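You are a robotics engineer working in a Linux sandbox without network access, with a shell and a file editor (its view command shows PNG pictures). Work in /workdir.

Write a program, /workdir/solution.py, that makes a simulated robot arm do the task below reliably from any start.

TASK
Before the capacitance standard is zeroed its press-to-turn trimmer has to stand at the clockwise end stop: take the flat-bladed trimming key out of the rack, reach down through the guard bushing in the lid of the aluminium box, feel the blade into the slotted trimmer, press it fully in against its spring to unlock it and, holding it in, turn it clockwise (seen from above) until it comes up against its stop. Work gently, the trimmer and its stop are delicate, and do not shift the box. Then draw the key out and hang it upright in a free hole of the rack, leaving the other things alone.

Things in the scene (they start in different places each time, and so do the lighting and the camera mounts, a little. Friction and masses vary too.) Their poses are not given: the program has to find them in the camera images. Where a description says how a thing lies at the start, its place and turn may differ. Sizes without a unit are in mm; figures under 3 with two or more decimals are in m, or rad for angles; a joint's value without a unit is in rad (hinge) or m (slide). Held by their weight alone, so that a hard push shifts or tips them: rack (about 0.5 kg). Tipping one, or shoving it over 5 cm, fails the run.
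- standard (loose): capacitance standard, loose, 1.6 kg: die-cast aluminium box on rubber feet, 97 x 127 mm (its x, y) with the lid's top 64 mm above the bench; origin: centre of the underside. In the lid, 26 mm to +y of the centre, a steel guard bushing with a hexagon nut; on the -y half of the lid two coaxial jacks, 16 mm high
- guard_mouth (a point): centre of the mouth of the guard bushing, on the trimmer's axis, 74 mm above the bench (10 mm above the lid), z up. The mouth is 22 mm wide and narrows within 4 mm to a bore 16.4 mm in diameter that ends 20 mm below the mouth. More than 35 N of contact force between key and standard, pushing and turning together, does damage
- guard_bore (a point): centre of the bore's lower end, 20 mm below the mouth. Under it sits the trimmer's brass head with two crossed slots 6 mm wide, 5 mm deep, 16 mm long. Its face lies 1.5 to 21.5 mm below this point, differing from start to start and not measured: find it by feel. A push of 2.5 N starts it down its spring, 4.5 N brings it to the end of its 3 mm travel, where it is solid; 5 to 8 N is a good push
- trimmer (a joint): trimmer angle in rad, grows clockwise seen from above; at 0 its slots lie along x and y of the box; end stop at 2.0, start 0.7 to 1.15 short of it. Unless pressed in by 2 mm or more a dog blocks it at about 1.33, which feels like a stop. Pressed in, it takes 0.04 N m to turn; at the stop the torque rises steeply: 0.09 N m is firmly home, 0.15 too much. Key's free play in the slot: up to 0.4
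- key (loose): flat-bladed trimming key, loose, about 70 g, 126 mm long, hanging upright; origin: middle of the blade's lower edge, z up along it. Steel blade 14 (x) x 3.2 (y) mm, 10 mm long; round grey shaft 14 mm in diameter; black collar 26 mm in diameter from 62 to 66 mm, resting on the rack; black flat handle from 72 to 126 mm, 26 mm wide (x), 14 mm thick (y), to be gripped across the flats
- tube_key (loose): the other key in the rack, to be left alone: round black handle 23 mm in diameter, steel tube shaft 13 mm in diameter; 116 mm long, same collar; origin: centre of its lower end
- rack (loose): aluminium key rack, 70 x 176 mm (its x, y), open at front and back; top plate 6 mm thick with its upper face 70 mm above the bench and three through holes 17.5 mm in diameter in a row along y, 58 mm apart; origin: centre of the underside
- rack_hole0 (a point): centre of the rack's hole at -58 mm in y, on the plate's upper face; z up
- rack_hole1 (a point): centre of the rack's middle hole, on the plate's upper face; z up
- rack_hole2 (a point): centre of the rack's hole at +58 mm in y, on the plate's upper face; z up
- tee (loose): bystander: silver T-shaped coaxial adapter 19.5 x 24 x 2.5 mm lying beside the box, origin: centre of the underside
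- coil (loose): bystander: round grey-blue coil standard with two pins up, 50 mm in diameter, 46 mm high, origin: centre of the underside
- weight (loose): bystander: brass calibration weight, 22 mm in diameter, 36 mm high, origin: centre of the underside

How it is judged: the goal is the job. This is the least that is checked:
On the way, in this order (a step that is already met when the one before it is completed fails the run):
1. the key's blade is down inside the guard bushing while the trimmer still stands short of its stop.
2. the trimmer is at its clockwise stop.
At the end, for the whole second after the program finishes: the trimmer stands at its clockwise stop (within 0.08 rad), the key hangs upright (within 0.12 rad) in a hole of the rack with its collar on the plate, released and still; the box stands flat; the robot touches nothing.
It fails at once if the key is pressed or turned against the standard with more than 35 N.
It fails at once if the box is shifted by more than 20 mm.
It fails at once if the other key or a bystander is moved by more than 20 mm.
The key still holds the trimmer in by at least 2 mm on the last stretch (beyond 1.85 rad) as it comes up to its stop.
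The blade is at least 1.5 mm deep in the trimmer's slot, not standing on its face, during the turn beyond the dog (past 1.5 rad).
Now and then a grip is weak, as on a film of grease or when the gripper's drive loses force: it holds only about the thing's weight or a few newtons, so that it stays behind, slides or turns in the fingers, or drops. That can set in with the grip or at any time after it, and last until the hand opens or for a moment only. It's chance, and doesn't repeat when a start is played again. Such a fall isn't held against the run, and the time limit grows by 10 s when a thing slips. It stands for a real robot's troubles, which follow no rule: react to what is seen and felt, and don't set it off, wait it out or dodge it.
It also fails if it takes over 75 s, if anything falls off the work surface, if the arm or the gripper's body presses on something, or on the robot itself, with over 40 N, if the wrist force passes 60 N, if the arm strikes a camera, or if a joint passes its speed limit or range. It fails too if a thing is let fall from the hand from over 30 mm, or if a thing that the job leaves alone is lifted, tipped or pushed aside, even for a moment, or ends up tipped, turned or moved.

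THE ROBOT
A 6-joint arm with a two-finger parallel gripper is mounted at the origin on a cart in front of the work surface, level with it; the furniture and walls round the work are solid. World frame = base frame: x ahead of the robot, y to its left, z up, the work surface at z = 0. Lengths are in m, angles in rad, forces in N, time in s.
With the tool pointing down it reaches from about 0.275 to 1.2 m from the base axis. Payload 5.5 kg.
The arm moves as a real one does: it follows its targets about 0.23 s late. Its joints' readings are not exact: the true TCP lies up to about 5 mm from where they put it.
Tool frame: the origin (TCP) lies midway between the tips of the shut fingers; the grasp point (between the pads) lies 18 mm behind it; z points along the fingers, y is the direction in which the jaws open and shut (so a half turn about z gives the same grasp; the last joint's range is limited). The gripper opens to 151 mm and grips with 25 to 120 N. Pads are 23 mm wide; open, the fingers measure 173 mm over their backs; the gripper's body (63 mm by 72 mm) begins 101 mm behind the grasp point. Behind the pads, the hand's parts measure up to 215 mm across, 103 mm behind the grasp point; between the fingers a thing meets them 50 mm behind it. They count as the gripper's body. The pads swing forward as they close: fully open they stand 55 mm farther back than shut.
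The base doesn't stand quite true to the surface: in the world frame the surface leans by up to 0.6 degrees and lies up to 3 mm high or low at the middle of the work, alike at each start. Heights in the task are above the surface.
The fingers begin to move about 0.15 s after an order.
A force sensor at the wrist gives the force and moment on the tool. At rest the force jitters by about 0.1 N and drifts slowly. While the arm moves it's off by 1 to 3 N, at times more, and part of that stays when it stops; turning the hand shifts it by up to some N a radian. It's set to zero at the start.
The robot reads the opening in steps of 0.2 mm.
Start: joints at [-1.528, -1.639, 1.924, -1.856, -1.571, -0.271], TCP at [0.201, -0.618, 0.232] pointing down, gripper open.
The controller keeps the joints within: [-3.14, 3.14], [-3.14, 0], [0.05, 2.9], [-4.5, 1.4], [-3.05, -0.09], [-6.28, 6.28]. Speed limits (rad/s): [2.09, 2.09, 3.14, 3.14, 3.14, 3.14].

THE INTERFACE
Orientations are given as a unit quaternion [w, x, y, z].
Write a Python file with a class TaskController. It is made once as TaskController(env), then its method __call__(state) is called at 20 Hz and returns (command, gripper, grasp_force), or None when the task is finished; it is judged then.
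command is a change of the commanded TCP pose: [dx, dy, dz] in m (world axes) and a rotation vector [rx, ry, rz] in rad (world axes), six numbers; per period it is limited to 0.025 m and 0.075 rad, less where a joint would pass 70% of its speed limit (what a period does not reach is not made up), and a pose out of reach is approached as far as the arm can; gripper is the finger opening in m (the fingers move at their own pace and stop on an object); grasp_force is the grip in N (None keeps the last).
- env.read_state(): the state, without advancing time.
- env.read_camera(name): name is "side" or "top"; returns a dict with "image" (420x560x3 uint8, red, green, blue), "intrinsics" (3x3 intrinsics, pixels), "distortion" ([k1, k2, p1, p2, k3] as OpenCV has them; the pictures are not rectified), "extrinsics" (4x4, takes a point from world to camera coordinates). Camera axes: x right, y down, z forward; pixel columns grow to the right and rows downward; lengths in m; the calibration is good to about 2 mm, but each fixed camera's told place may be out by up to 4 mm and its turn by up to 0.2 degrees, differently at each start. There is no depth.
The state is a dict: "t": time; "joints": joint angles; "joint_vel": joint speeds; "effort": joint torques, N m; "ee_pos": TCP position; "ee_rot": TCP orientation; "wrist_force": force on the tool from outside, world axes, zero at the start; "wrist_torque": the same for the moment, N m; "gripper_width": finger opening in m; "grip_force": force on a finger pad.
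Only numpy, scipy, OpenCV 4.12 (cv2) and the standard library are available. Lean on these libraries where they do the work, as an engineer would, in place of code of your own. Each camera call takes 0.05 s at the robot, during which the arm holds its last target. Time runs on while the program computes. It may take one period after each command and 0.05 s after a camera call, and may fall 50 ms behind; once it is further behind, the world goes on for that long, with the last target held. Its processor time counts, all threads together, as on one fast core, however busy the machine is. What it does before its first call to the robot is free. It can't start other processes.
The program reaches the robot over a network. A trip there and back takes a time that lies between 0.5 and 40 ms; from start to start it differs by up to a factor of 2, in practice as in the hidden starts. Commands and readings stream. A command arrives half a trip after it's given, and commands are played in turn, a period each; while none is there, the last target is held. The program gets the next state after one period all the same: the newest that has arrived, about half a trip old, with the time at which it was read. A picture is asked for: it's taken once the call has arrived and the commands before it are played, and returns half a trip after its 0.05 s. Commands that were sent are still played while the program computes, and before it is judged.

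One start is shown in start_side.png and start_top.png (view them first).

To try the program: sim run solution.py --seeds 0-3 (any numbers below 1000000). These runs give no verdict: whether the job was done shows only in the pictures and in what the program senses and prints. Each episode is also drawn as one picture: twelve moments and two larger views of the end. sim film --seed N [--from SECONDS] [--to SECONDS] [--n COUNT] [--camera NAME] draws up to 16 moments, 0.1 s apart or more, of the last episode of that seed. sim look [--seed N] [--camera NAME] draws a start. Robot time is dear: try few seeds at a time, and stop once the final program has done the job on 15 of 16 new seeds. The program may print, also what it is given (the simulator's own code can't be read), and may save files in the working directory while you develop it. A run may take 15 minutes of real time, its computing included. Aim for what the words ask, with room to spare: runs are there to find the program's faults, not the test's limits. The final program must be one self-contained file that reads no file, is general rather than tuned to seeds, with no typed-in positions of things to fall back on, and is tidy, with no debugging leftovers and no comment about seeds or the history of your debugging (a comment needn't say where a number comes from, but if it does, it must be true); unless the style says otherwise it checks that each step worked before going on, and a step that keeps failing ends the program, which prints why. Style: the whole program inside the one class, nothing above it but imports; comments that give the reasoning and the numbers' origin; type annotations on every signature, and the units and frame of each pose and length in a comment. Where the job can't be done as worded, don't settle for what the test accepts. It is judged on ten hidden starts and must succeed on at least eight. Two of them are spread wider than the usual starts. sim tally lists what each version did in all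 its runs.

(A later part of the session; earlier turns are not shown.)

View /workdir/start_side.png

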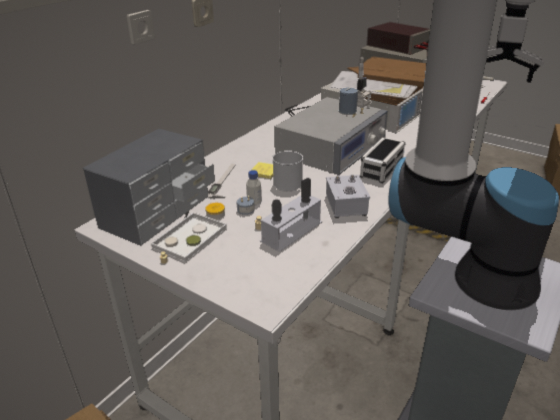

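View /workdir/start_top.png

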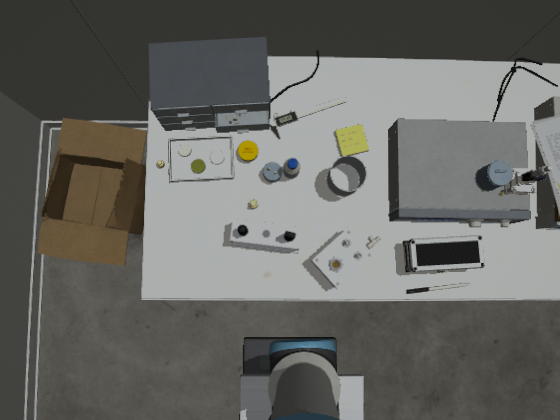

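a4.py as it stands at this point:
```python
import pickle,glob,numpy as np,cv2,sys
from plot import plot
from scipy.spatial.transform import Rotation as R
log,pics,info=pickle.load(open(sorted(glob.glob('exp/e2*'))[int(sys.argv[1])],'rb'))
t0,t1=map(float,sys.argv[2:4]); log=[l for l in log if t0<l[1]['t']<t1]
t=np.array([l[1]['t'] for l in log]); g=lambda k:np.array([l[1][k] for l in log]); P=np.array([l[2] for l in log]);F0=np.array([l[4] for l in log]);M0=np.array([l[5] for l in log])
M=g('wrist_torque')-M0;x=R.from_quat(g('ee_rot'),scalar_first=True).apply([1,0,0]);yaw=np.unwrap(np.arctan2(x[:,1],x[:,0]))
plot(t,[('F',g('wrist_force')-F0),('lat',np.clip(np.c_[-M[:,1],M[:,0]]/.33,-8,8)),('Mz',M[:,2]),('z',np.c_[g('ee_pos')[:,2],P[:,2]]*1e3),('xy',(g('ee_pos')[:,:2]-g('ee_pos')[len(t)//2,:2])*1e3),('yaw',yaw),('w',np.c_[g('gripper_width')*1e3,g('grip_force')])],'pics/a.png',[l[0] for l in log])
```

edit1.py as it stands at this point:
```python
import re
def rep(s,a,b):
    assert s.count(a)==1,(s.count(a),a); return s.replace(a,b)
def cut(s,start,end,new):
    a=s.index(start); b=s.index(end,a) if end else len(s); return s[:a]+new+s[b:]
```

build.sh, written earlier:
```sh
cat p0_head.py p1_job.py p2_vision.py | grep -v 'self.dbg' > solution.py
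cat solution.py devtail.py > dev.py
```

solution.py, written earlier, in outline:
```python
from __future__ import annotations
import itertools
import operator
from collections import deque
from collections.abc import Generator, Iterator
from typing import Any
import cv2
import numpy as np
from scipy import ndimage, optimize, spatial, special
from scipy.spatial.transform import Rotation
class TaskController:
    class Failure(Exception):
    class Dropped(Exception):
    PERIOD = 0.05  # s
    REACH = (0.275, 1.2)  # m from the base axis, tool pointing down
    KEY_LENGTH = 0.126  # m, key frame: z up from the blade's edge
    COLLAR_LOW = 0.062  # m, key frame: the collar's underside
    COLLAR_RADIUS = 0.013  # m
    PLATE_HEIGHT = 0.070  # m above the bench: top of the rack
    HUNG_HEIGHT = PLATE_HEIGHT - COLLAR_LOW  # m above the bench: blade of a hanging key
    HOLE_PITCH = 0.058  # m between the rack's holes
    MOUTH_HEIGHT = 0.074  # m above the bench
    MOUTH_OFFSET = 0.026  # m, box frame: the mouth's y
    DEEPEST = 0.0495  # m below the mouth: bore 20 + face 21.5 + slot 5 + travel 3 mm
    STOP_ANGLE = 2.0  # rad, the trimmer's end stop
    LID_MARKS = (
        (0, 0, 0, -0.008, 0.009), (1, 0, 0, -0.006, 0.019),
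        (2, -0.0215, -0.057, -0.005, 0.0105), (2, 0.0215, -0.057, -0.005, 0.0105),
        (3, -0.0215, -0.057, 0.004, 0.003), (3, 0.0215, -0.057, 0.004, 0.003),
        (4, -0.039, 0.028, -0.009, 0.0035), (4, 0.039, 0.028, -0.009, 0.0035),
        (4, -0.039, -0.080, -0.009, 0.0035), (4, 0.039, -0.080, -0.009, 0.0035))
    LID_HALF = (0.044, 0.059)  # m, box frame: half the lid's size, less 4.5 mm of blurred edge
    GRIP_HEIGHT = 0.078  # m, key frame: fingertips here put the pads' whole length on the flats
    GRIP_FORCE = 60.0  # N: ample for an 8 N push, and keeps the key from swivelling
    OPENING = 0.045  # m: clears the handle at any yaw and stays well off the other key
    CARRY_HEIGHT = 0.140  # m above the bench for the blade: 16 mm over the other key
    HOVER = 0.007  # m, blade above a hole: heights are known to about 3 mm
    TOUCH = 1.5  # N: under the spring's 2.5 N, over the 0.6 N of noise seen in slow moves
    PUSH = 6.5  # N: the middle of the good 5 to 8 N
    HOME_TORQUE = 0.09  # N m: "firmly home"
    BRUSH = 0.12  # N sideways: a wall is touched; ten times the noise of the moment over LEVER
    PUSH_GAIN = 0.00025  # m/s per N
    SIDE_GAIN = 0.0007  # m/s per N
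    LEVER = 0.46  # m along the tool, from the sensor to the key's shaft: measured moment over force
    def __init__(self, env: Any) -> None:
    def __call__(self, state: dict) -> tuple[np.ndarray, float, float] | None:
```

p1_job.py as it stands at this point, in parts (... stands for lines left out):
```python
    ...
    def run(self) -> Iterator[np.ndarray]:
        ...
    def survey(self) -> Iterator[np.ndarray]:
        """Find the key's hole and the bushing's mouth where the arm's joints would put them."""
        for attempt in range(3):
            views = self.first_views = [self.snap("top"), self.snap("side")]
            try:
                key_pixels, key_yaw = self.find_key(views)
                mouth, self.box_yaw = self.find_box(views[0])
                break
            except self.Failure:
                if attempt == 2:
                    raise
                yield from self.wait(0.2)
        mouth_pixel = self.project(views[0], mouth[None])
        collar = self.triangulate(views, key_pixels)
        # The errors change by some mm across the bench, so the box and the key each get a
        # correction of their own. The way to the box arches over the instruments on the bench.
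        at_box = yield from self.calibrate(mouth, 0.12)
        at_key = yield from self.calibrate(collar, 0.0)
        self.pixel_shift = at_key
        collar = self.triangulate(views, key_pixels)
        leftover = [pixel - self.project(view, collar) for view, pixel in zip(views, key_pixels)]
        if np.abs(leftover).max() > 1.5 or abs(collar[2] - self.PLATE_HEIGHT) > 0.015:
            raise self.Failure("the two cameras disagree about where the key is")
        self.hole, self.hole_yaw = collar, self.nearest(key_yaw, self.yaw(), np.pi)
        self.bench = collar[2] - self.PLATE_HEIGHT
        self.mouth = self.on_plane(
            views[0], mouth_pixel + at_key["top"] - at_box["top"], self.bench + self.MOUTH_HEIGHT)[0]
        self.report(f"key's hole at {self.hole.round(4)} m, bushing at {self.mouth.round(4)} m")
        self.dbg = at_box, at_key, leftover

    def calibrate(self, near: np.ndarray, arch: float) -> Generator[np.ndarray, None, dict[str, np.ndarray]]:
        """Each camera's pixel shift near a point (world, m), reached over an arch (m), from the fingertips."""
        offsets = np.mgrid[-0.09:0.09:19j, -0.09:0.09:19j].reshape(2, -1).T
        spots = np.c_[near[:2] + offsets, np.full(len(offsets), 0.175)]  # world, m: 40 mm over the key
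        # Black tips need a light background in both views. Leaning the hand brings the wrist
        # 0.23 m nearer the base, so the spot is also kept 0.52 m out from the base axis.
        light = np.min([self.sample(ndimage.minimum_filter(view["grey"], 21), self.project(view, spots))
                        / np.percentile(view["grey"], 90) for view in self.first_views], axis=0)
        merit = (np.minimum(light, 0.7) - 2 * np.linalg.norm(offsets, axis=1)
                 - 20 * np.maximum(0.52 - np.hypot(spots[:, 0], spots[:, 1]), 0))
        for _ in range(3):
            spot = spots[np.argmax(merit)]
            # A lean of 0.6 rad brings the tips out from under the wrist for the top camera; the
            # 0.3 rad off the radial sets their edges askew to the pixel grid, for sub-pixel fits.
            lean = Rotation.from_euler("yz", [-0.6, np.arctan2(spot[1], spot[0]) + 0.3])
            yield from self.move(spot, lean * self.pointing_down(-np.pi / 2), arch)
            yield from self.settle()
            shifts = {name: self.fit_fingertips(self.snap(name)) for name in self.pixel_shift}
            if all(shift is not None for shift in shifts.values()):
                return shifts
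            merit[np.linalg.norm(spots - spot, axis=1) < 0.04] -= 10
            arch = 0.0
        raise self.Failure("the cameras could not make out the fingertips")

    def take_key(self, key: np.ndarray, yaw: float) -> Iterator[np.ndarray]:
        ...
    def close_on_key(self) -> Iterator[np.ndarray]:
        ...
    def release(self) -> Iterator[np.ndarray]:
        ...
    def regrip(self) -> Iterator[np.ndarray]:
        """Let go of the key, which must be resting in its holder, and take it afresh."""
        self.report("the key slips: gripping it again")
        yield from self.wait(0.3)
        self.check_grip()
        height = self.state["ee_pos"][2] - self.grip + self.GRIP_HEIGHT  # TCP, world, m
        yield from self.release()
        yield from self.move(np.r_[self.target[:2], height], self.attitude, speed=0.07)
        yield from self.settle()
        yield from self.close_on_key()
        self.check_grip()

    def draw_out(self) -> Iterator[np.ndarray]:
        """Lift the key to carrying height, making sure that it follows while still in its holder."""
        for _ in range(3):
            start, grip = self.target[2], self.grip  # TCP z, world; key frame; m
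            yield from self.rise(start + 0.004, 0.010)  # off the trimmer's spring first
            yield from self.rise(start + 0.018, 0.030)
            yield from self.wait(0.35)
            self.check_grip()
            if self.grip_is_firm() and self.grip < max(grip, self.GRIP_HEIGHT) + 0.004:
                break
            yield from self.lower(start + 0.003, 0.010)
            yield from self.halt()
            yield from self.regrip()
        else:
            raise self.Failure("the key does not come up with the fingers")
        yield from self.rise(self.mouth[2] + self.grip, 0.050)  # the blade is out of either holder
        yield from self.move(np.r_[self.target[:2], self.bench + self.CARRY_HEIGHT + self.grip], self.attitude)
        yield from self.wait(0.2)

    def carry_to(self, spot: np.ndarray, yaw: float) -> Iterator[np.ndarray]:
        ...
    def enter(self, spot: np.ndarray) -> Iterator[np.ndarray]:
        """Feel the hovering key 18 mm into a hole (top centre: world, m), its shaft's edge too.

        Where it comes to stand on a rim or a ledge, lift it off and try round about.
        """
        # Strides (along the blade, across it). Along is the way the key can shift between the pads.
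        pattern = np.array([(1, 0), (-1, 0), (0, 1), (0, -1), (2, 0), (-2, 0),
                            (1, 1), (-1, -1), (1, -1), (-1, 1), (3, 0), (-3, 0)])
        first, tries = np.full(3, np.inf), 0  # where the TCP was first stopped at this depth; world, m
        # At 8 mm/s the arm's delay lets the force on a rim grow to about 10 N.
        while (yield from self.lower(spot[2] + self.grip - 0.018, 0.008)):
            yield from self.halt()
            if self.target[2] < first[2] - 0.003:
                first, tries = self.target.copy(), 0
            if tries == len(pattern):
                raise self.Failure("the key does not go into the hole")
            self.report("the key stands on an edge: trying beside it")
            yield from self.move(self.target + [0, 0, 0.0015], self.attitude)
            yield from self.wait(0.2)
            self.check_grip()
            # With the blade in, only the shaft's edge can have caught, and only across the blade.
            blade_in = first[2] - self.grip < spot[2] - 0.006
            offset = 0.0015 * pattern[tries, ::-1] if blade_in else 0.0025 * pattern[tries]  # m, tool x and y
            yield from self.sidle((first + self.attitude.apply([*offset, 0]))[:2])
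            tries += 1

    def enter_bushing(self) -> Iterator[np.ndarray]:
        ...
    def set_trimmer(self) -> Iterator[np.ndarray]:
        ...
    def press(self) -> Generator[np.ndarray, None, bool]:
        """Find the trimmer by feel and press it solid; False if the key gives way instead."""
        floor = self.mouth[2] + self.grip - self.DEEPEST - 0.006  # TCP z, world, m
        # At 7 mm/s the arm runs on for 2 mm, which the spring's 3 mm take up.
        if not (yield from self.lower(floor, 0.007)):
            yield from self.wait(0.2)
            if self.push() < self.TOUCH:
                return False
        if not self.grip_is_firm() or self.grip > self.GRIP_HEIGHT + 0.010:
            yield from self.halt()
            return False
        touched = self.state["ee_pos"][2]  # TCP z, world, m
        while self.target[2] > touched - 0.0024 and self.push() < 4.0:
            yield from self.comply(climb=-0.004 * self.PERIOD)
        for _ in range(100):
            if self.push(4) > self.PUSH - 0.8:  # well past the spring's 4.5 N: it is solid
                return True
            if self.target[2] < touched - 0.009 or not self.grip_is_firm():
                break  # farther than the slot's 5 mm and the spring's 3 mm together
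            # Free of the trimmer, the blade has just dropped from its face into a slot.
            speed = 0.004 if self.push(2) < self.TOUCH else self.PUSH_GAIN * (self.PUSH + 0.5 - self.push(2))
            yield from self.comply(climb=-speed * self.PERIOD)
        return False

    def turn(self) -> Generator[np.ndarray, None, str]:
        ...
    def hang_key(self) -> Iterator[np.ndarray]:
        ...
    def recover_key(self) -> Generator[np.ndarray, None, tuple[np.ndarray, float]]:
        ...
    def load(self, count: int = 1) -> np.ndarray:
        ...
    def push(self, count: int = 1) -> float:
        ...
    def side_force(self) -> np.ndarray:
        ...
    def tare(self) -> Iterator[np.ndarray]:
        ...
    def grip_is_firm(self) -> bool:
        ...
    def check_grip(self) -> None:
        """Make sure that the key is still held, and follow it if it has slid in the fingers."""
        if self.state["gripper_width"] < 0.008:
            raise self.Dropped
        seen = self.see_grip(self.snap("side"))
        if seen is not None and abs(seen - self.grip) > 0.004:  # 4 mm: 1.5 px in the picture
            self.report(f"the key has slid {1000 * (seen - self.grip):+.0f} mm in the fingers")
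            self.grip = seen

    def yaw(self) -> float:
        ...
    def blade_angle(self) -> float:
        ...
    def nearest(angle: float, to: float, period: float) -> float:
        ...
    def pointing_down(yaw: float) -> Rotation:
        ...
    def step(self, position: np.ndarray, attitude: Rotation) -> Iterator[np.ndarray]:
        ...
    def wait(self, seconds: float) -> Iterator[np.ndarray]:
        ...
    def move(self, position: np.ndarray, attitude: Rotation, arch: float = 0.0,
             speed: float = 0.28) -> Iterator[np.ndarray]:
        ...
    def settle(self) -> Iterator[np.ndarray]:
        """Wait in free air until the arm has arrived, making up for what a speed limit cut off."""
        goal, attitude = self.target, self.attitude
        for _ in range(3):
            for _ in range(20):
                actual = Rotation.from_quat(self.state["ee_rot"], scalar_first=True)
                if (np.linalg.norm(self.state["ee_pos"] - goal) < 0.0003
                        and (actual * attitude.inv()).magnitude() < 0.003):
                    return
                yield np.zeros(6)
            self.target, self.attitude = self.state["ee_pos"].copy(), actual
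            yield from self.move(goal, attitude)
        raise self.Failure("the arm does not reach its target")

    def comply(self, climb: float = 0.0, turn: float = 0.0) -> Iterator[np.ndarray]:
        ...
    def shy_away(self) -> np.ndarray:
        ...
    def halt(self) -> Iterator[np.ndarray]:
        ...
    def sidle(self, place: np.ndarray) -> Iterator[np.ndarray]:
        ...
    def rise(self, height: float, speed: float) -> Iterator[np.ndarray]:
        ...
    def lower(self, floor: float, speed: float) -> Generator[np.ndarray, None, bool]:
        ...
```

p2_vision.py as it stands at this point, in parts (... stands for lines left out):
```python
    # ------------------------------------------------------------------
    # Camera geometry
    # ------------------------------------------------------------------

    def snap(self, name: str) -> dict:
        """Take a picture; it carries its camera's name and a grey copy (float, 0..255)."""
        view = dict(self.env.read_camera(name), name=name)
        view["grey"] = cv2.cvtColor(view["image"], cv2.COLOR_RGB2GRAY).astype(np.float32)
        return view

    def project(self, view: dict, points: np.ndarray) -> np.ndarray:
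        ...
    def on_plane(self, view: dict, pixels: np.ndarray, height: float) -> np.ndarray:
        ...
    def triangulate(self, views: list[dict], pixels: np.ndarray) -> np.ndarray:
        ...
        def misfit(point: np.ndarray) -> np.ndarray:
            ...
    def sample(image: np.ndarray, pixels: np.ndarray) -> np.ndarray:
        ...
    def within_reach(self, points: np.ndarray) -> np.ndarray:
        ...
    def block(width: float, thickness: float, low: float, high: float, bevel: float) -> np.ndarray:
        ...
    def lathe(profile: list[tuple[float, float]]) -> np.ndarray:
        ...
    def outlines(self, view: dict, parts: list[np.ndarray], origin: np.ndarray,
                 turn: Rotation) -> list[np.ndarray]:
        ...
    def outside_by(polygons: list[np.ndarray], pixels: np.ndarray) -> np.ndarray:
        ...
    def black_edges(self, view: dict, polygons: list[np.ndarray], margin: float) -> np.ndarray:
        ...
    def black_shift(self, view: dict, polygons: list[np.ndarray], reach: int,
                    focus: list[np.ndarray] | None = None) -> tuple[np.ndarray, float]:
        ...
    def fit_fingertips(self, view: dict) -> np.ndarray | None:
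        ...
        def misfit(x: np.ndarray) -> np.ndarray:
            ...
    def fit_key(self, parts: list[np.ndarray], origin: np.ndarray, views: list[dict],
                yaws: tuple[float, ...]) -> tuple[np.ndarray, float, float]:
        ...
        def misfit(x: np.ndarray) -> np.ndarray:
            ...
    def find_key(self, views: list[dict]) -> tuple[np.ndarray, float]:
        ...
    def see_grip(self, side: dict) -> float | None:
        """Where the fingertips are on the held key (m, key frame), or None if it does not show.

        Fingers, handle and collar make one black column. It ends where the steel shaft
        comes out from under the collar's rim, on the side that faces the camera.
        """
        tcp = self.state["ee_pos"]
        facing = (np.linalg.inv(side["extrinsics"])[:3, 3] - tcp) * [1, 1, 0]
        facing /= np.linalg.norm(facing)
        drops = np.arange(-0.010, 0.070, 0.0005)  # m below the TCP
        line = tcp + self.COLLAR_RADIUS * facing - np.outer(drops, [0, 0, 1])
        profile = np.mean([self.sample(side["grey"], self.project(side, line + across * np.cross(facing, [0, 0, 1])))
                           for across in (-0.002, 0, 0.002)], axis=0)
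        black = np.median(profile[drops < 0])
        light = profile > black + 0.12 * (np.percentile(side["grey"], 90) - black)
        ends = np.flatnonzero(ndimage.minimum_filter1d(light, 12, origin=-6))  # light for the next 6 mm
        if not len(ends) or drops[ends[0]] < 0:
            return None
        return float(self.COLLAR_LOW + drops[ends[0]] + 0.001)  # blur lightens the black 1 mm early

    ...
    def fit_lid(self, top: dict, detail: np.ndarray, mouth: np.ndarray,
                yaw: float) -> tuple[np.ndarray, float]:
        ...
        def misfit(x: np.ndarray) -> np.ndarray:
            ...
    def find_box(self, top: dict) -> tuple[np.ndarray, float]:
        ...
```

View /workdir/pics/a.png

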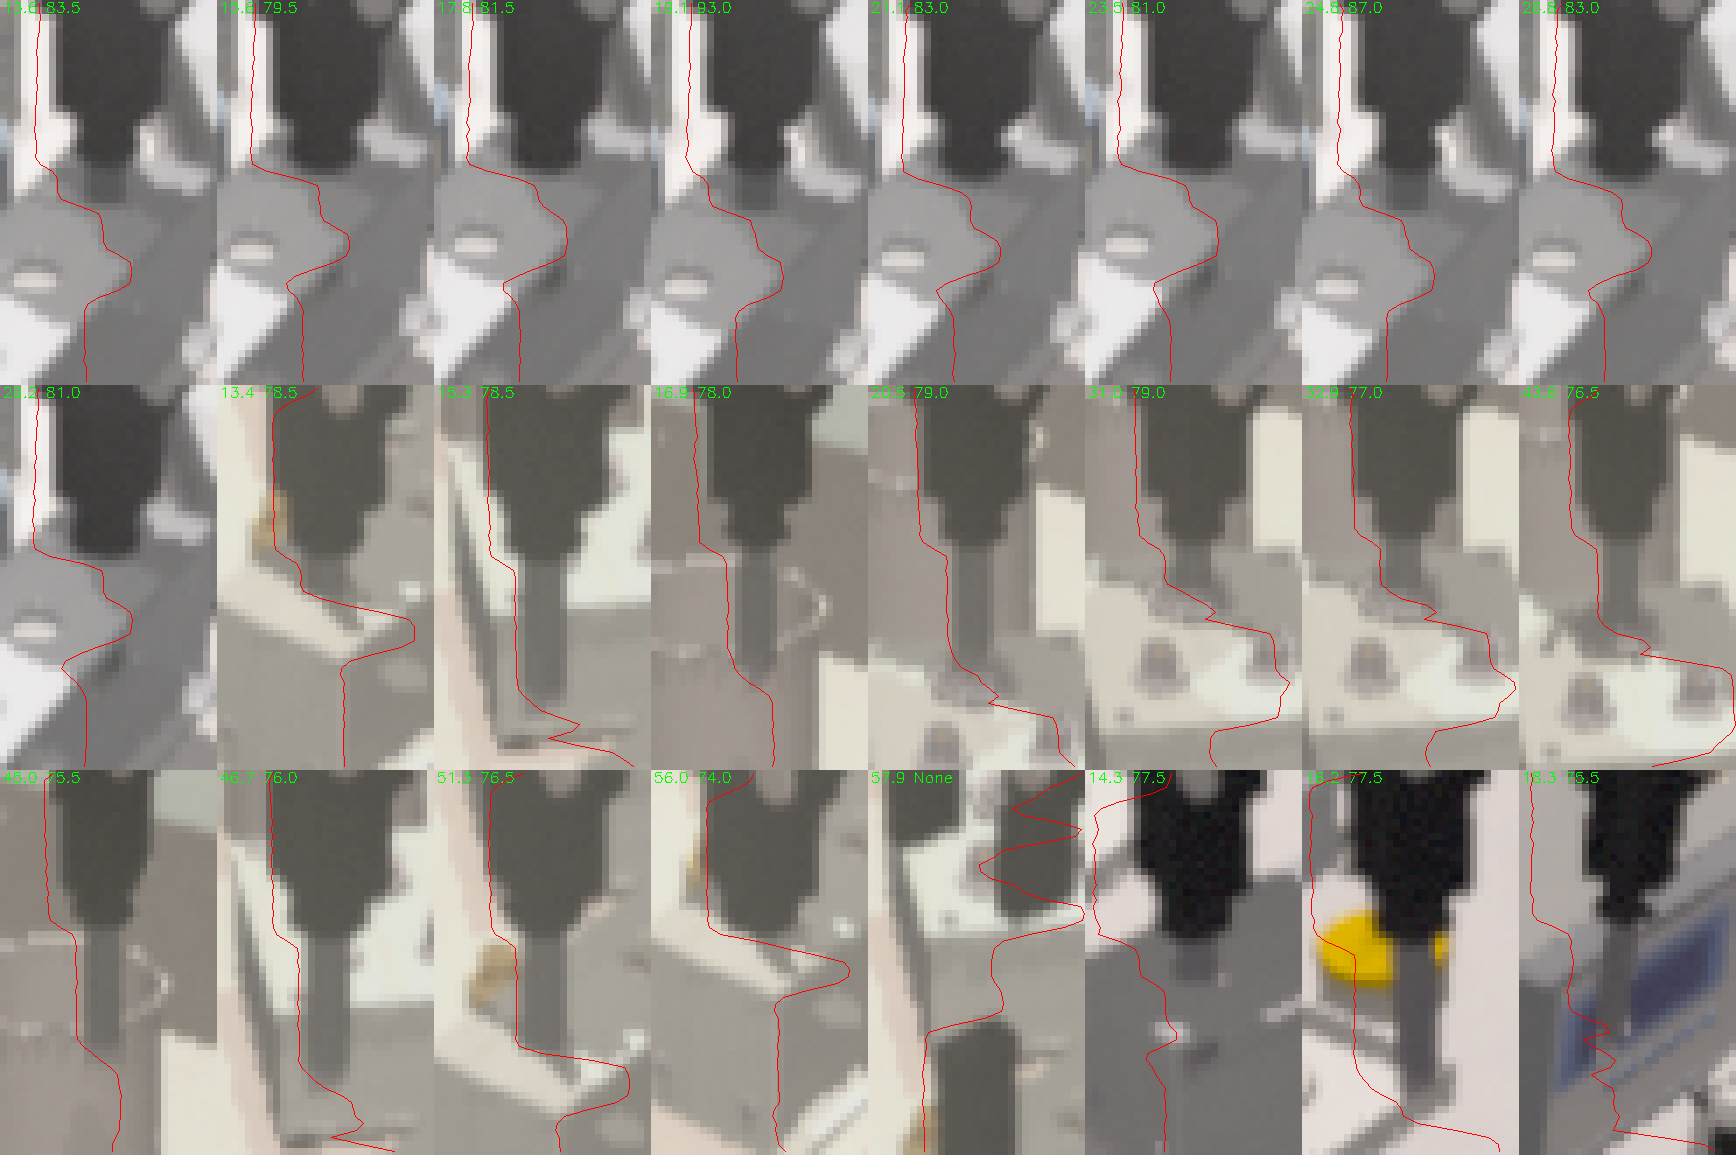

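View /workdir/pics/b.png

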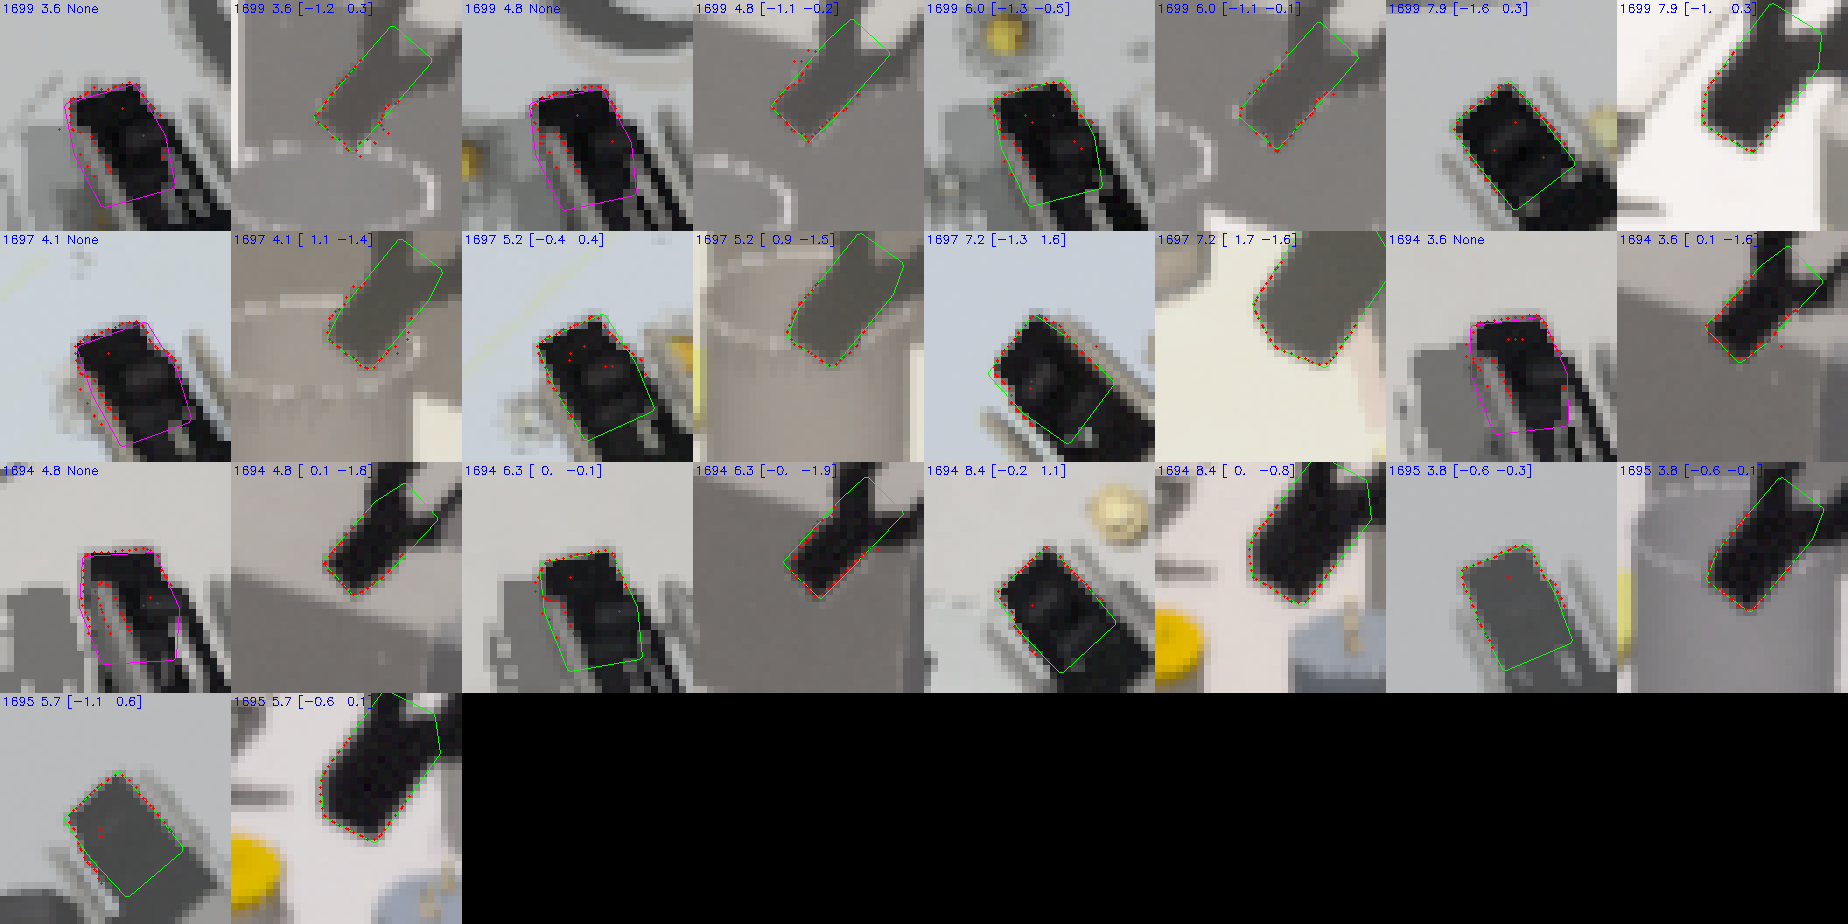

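```bash
cd /workdir; python3 a4.py -1 17 36
```

View /workdir/pics/a.png

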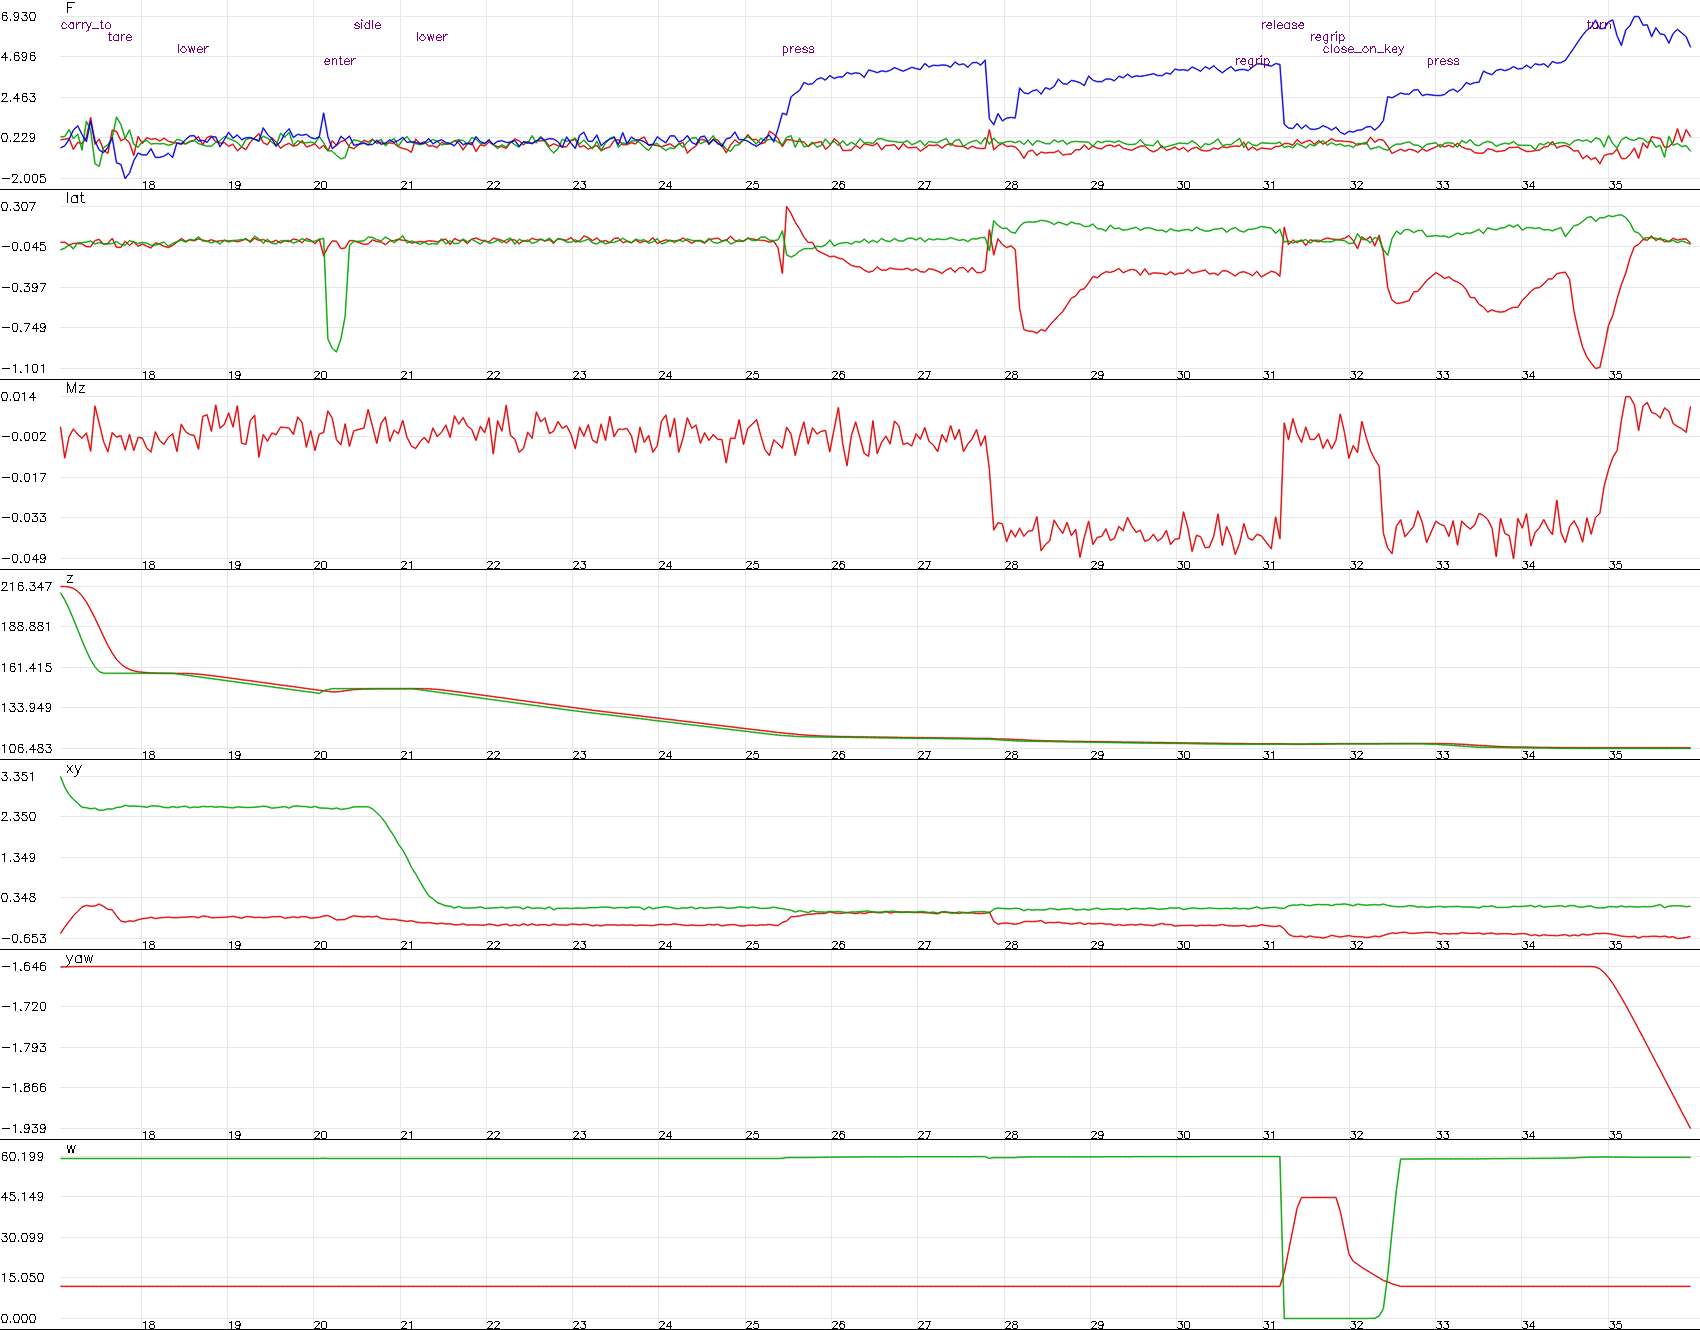

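```bash
cd /workdir; python3 - <<'E'
from edit1 import *
s=open('p1_job.py').read()
s=cut(s,'''        touched = self.state["ee_pos"][2]''',"    def turn(",'''        # From the slot's edge the blade may yet slip in: 5 mm of slot and 3 mm of spring at most.
        limit = self.state["ee_pos"][2] - 0.010  # TCP z, world, m
        while self.push(2) < 5.2:  # more than the spring can give: then it is solid
            if self.target[2] < limit or not self.grip_is_firm():
                return False
            yield from self.comply(climb=-0.0018 * self.PERIOD)
        yield from self.halt(lead=0.0005)  # 0.5 mm at 12 N per mm is about the push that is wanted
        for _ in range(6):
            yield from self.comply(climb=self.PUSH_GAIN * (self.push() - self.PUSH) * self.PERIOD)
        return True

''')
s=cut(s,"    def halt(","    def sidle",'''    def halt(self, lead: float = 0.0) -> Iterator[np.ndarray]:
        """Cancel the descent that the arm has not yet caught up with, all but a lead (m)."""
        height = max(self.target[2], self.state["ee_pos"][2] - lead)  # world, m
        yield from self.step(np.r_[self.target[:2], height], self.attitude)

''')
s=rep(s,'''        while (yield from self.lower(spot[2] + self.grip - 0.018, 0.008)):
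            yield from self.halt()
''','''        for _ in range(20):
            if not (yield from self.lower(spot[2] + self.grip - 0.018, 0.008)):
                return
            yield from self.halt()
            yield from self.wait(0.1)
            if np.linalg.norm(self.side_force()) > max(self.BRUSH, 0.45 * self.push()):
                continue  # only the funnel, met so sharply that the push showed first
''')
s=rep(s,'''                raise self.Failure("the key does not go into the hole")
''','''                break
''')
s=rep(s,"            tries += 1\n",'''            tries += 1
        raise self.Failure("the key does not go into the hole")
''')
s=rep(s,'''        at_box = yield from self.calibrate(mouth, 0.12)
        at_key = yield from self.calibrate(collar, 0.0)
''','''        at_box = yield from self.calibrate(mouth, views[:1], 0.12)
        at_key = yield from self.calibrate(collar, views, 0.0)
''')
s=rep(s,'''near: np.ndarray, arch: float) -> Generator[np.ndarray, None, dict[str, np.ndarray]]:
        """Each camera's pixel shift near a point (world, m), reached over an arch (m), from the fingertips."""''','''near: np.ndarray, views: list[dict],
                  arch: float) -> Generator[np.ndarray, None, dict[str, np.ndarray]]:
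        """Hold the shut fingertips near a point (world, m), reached over an arch (m), and
        return their pixel shift in each camera that one of the views (top first) is from."""''')
s=rep(s,"light background in both views. Leaning the hand brings the wrist\n        # 0.23 m","light background. Leaning the hand brings the wrist about\n        # 0.25 m")
s=rep(s,"for view in self.first_views], axis=0)","for view in views], axis=0)")
s=cut(s,"            # A lean of 0.6","            yield from self.settle()\n            shifts",'''            # Leaning 0.55 rad off the top camera's ray, square to it, brings the tips out from under
            # the wrist and the finger links; 0.3 rad off the radial sets them askew to the pixel grid.
            along_ray, _ = Rotation.align_vectors(spot - np.linalg.inv(views[0]["extrinsics"])[:3, 3], [0, 0, -1])
            lean = Rotation.from_euler("yz", [-0.55, np.arctan2(spot[1], spot[0]) + 0.3])
            yield from self.move(spot, along_ray * lean * self.pointing_down(-np.pi / 2), arch)
''')
s=rep(s,"shifts = {name: self.fit_fingertips(self.snap(name)) for name in self.pixel_shift}",'shifts = {view["name"]: self.fit_fingertips(self.snap(view["name"])) for view in views}')
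s=rep(s,"abs(seen - self.grip) > 0.004:  # 4 mm: 1.5 px in the picture","abs(seen - self.grip) > 0.005:  # 5 mm: 2 px in the picture")
s=rep(s,"max(grip, self.GRIP_HEIGHT) + 0.004","max(grip, self.GRIP_HEIGHT) + 0.005")
open('p1_job.py','w').write(s)
s=open('p2_vision.py').read()
s=cut(s,"        light = profile > black","    # ------------------------------------------------------------------\n    # The box",'''        # In haze the shaft is only 20 grey levels lighter than black; the noise is under 3.
        light = np.flatnonzero(ndimage.minimum_filter1d(profile, 12, origin=-6) > black + 10)  # for 6 mm on
        if not len(light) or drops[light[0]] < 0:
            return None
        step = profile[light[0]:light[0] + 10]
        end = light[0] + np.argmax(step >= (black + step[-1]) / 2)  # halfway up the blurred step
        return float(self.COLLAR_LOW + drops[end])

''')
open('p2_vision.py','w').write(s)
E
sh build.sh; cat > t3.py <<'E'
import pickle,glob,numpy as np,cv2,sys
from solution import TaskController as TC
for f in sorted(glob.glob('exp/e2*'))[2:]:
  log,pics,info=pickle.load(open(f,'rb'));c=TC(None);c.pixel_shift=info['shift'];o=[]
  for t,s,v,st in pics:
    if v['name']=='side' and .009<s['gripper_width']<.02:
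        v['grey']=cv2.cvtColor(v['image'],cv2.COLOR_RGB2GRAY).astype(np.float32);c.state=s;g=c.see_grip(v);o.append(g and round(g*1e3,1))
  print(f[-8:],o)
E
python3 t3.py; sim run dev.py --seeds 7-10
```

```text
1567.pkl [78.0, 77.0, 77.5, 76.5, 76.5, 78.0, 78.0, 77.0]
1566.pkl [74.5, 74.5, 74.5, 74.5, 74.0, 75.5, 75.5, 74.0]
1563.pkl [76.5, 76.5, 74.5, 74.5, 74.5, 74.0, 74.0, 73.5, 76.5, 77.0, 76.5]
1569.pkl [76.0, 75.0, 74.0, 73.5, 74.0, 74.5, 74.5, 74.0, 75.0, 74.5, 76.0, 75.5, 75.5]
1699.pkl [78.5, 79.0, 81.0, 82.0, 82.5, 80.5, 81.5, 82.5, 80.5]
1695.pkl [75.5, 75.5, 74.5, 75.0, 74.5, 76.0, 76.0, 75.5]
1694.pkl [76.5, 76.0, 74.0, 73.0, 73.0, 76.5, 76.5, 76.0]
1697.pkl [76.5, 76.5, 76.0, 77.0, 76.5, 74.5, 74.0, 73.5, 74.5, 74.5, 74.0]
seed 7: ran (49.33 s, 0.33 s of it while the program computed)
  peaks (forces smoothed over 0.04 s; joint_speed as a share of its limit): {'wrist_N': 6.16, 'joint_speed': 0.49}
  printed:
    [  5.4 s] key's hole at [0.541  0.1277 0.0682] m, bushing at [ 0.5718 -0.0365  0.0722] m
    [ 33.3 s] the trimmer is home, with the blade at 2.34 rad
    [ 48.0 s] done: the trimmer is at its stop and the key hangs in the rack
    /workdir/exp/e2_1799219563_1845.pkl grips [78.0, 78.0, 77.5, 78.0, 77.0, 78.5, 78.0, 77.5] lat {'close_on_key': 0.7, 'rise': 0.5, 'lower': 0.0, 'press': 1.4, 'turn': 0.9} {'top': [-1.5, 0.4], 'side': [-1.0, 0.4]}
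    cal [[[-1.7, -0.5]], [[-1.5, 0.4], [-1.0, 0.4]]] [[-0.1, -0.1], [0.1, 0.0]]
    maxMz 0.094 F [5.2 6.2 6.9] xy-mouth [-0.4  0.9 38.3] [-0.9  0.3 38.3]
seed 8: ran (50.93 s, 0.77 s of it while the program computed)
  peaks (forces smoothed over 0.04 s; joint_speed as a share of its limit): {'wrist_N': 7.35, 'joint_speed': 0.48}
  printed:
    [  6.1 s] key's hole at [0.431  0.2445 0.07  ] m, bushing at [0.5619 0.0123 0.074 ] m
    [ 34.6 s] the trimmer is home, with the blade at 2.34 rad
    [ 49.6 s] done: the trimmer is at its stop and the key hangs in the rack
    /workdir/exp/e2_1799219568_1847.pkl grips [78.0, 77.5, 77.5, 78.0, 78.0, 78.0, 78.0, 77.0] lat {'close_on_key': 0.6, 'rise': 0.5, 'lower': 0.0, 'press': 1.2, 'turn': 0.6} {'top': [-0.7, 1.1], 'side': [1.6, -1.6]}
    cal [[[-0.9, 0.6]], [[-0.7, 1.1], [1.6, -1.6]]] [[0.0, 0.0], [-0.0, -0.0]]
    maxMz 0.100 F [5.3 6.2 6.8] xy-mouth [-0.8  0.2 36.4] [-0.8 -0.1 36.3]
seed 9: ran (49.8 s, 0.38 s of it while the program computed)
  peaks (forces smoothed over 0.04 s; joint_speed as a share of its limit): {'wrist_N': 6.47, 'joint_speed': 0.63}
  printed:
    [  5.4 s] key's hole at [0.4241 0.2121 0.0698] m, bushing at [ 0.4512 -0.0984  0.0738] m
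    [ 33.3 s] the trimmer is home, with the blade at 2.37 rad
    [ 48.4 s] done: the trimmer is at its stop and the key hangs in the rack
    /workdir/exp/e2_1799219568_1850.pkl grips [77.0, 78.0, 76.5, 75.5, 76.0, 78.0, 77.5, 77.0] lat {'close_on_key': 1.0, 'rise': 0.6, 'lower': 0.8, 'press': 0.1, 'turn': 0.6} {'top': [-1.6, -1.7], 'side': [-2.0, 3.5]}
    cal [[[-2.0, -2.2]], [[-1.6, -1.7], [-2.0, 3.5]]] [[0.0, 0.0], [-0.0, -0.0]]
    maxMz 0.105 F [5.5 6.2 6.8] xy-mouth [ 0.4  0.8 29.8] [-0.2  0.2 29.7]
seed 10: ran (46.2 s, 0.53 s of it while the program computed)
  peaks (forces smoothed over 0.04 s; joint_speed as a share of its limit): {'wrist_N': 6.51, 'joint_speed': 0.53}
  printed:
    [  5.2 s] key's hole at [0.4519 0.0573 0.0688] m, bushing at [ 0.4391 -0.1146  0.0728] m
    [ 30.3 s] the trimmer is home, with the blade at 2.36 rad
    [ 44.8 s] done: the trimmer is at its stop and the key hangs in the rack
    /workdir/exp/e2_1799219560_1851.pkl grips [77.0, 76.5, 76.0, 76.0, 76.5, 77.0, 77.0, 76.5] lat {'close_on_key': 1.1, 'rise': 0.5, 'lower': 0.1, 'press': 0.9, 'turn': 0.6} {'top': [-1.9, 0.2], 'side': [-1.7, 1.9]}
    cal [[[-1.9, -0.0]], [[-1.9, 0.2], [-1.7, 1.9]]] [[-0.1, -0.1], [0.1, 0.0]]
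    maxMz 0.102 F [5.2 6.1 6.6] xy-mouth [-0.4  0.3 41.9] [-0.7 -0.2 41.9]
seed 7 drawn, picture: /workdir/pics/film_31_7.png
seed 8 drawn, picture: /workdir/pics/film_31_8.png
seed 9 drawn, picture: /workdir/pics/film_31_9.png
seed 10 drawn, picture: /workdir/pics/film_31_10.png
4 run
```

View /workdir/pics/film_31_9.png

```bash
cd /workdir; python3 a4.py -1 0 60
```

View /workdir/pics/a.png

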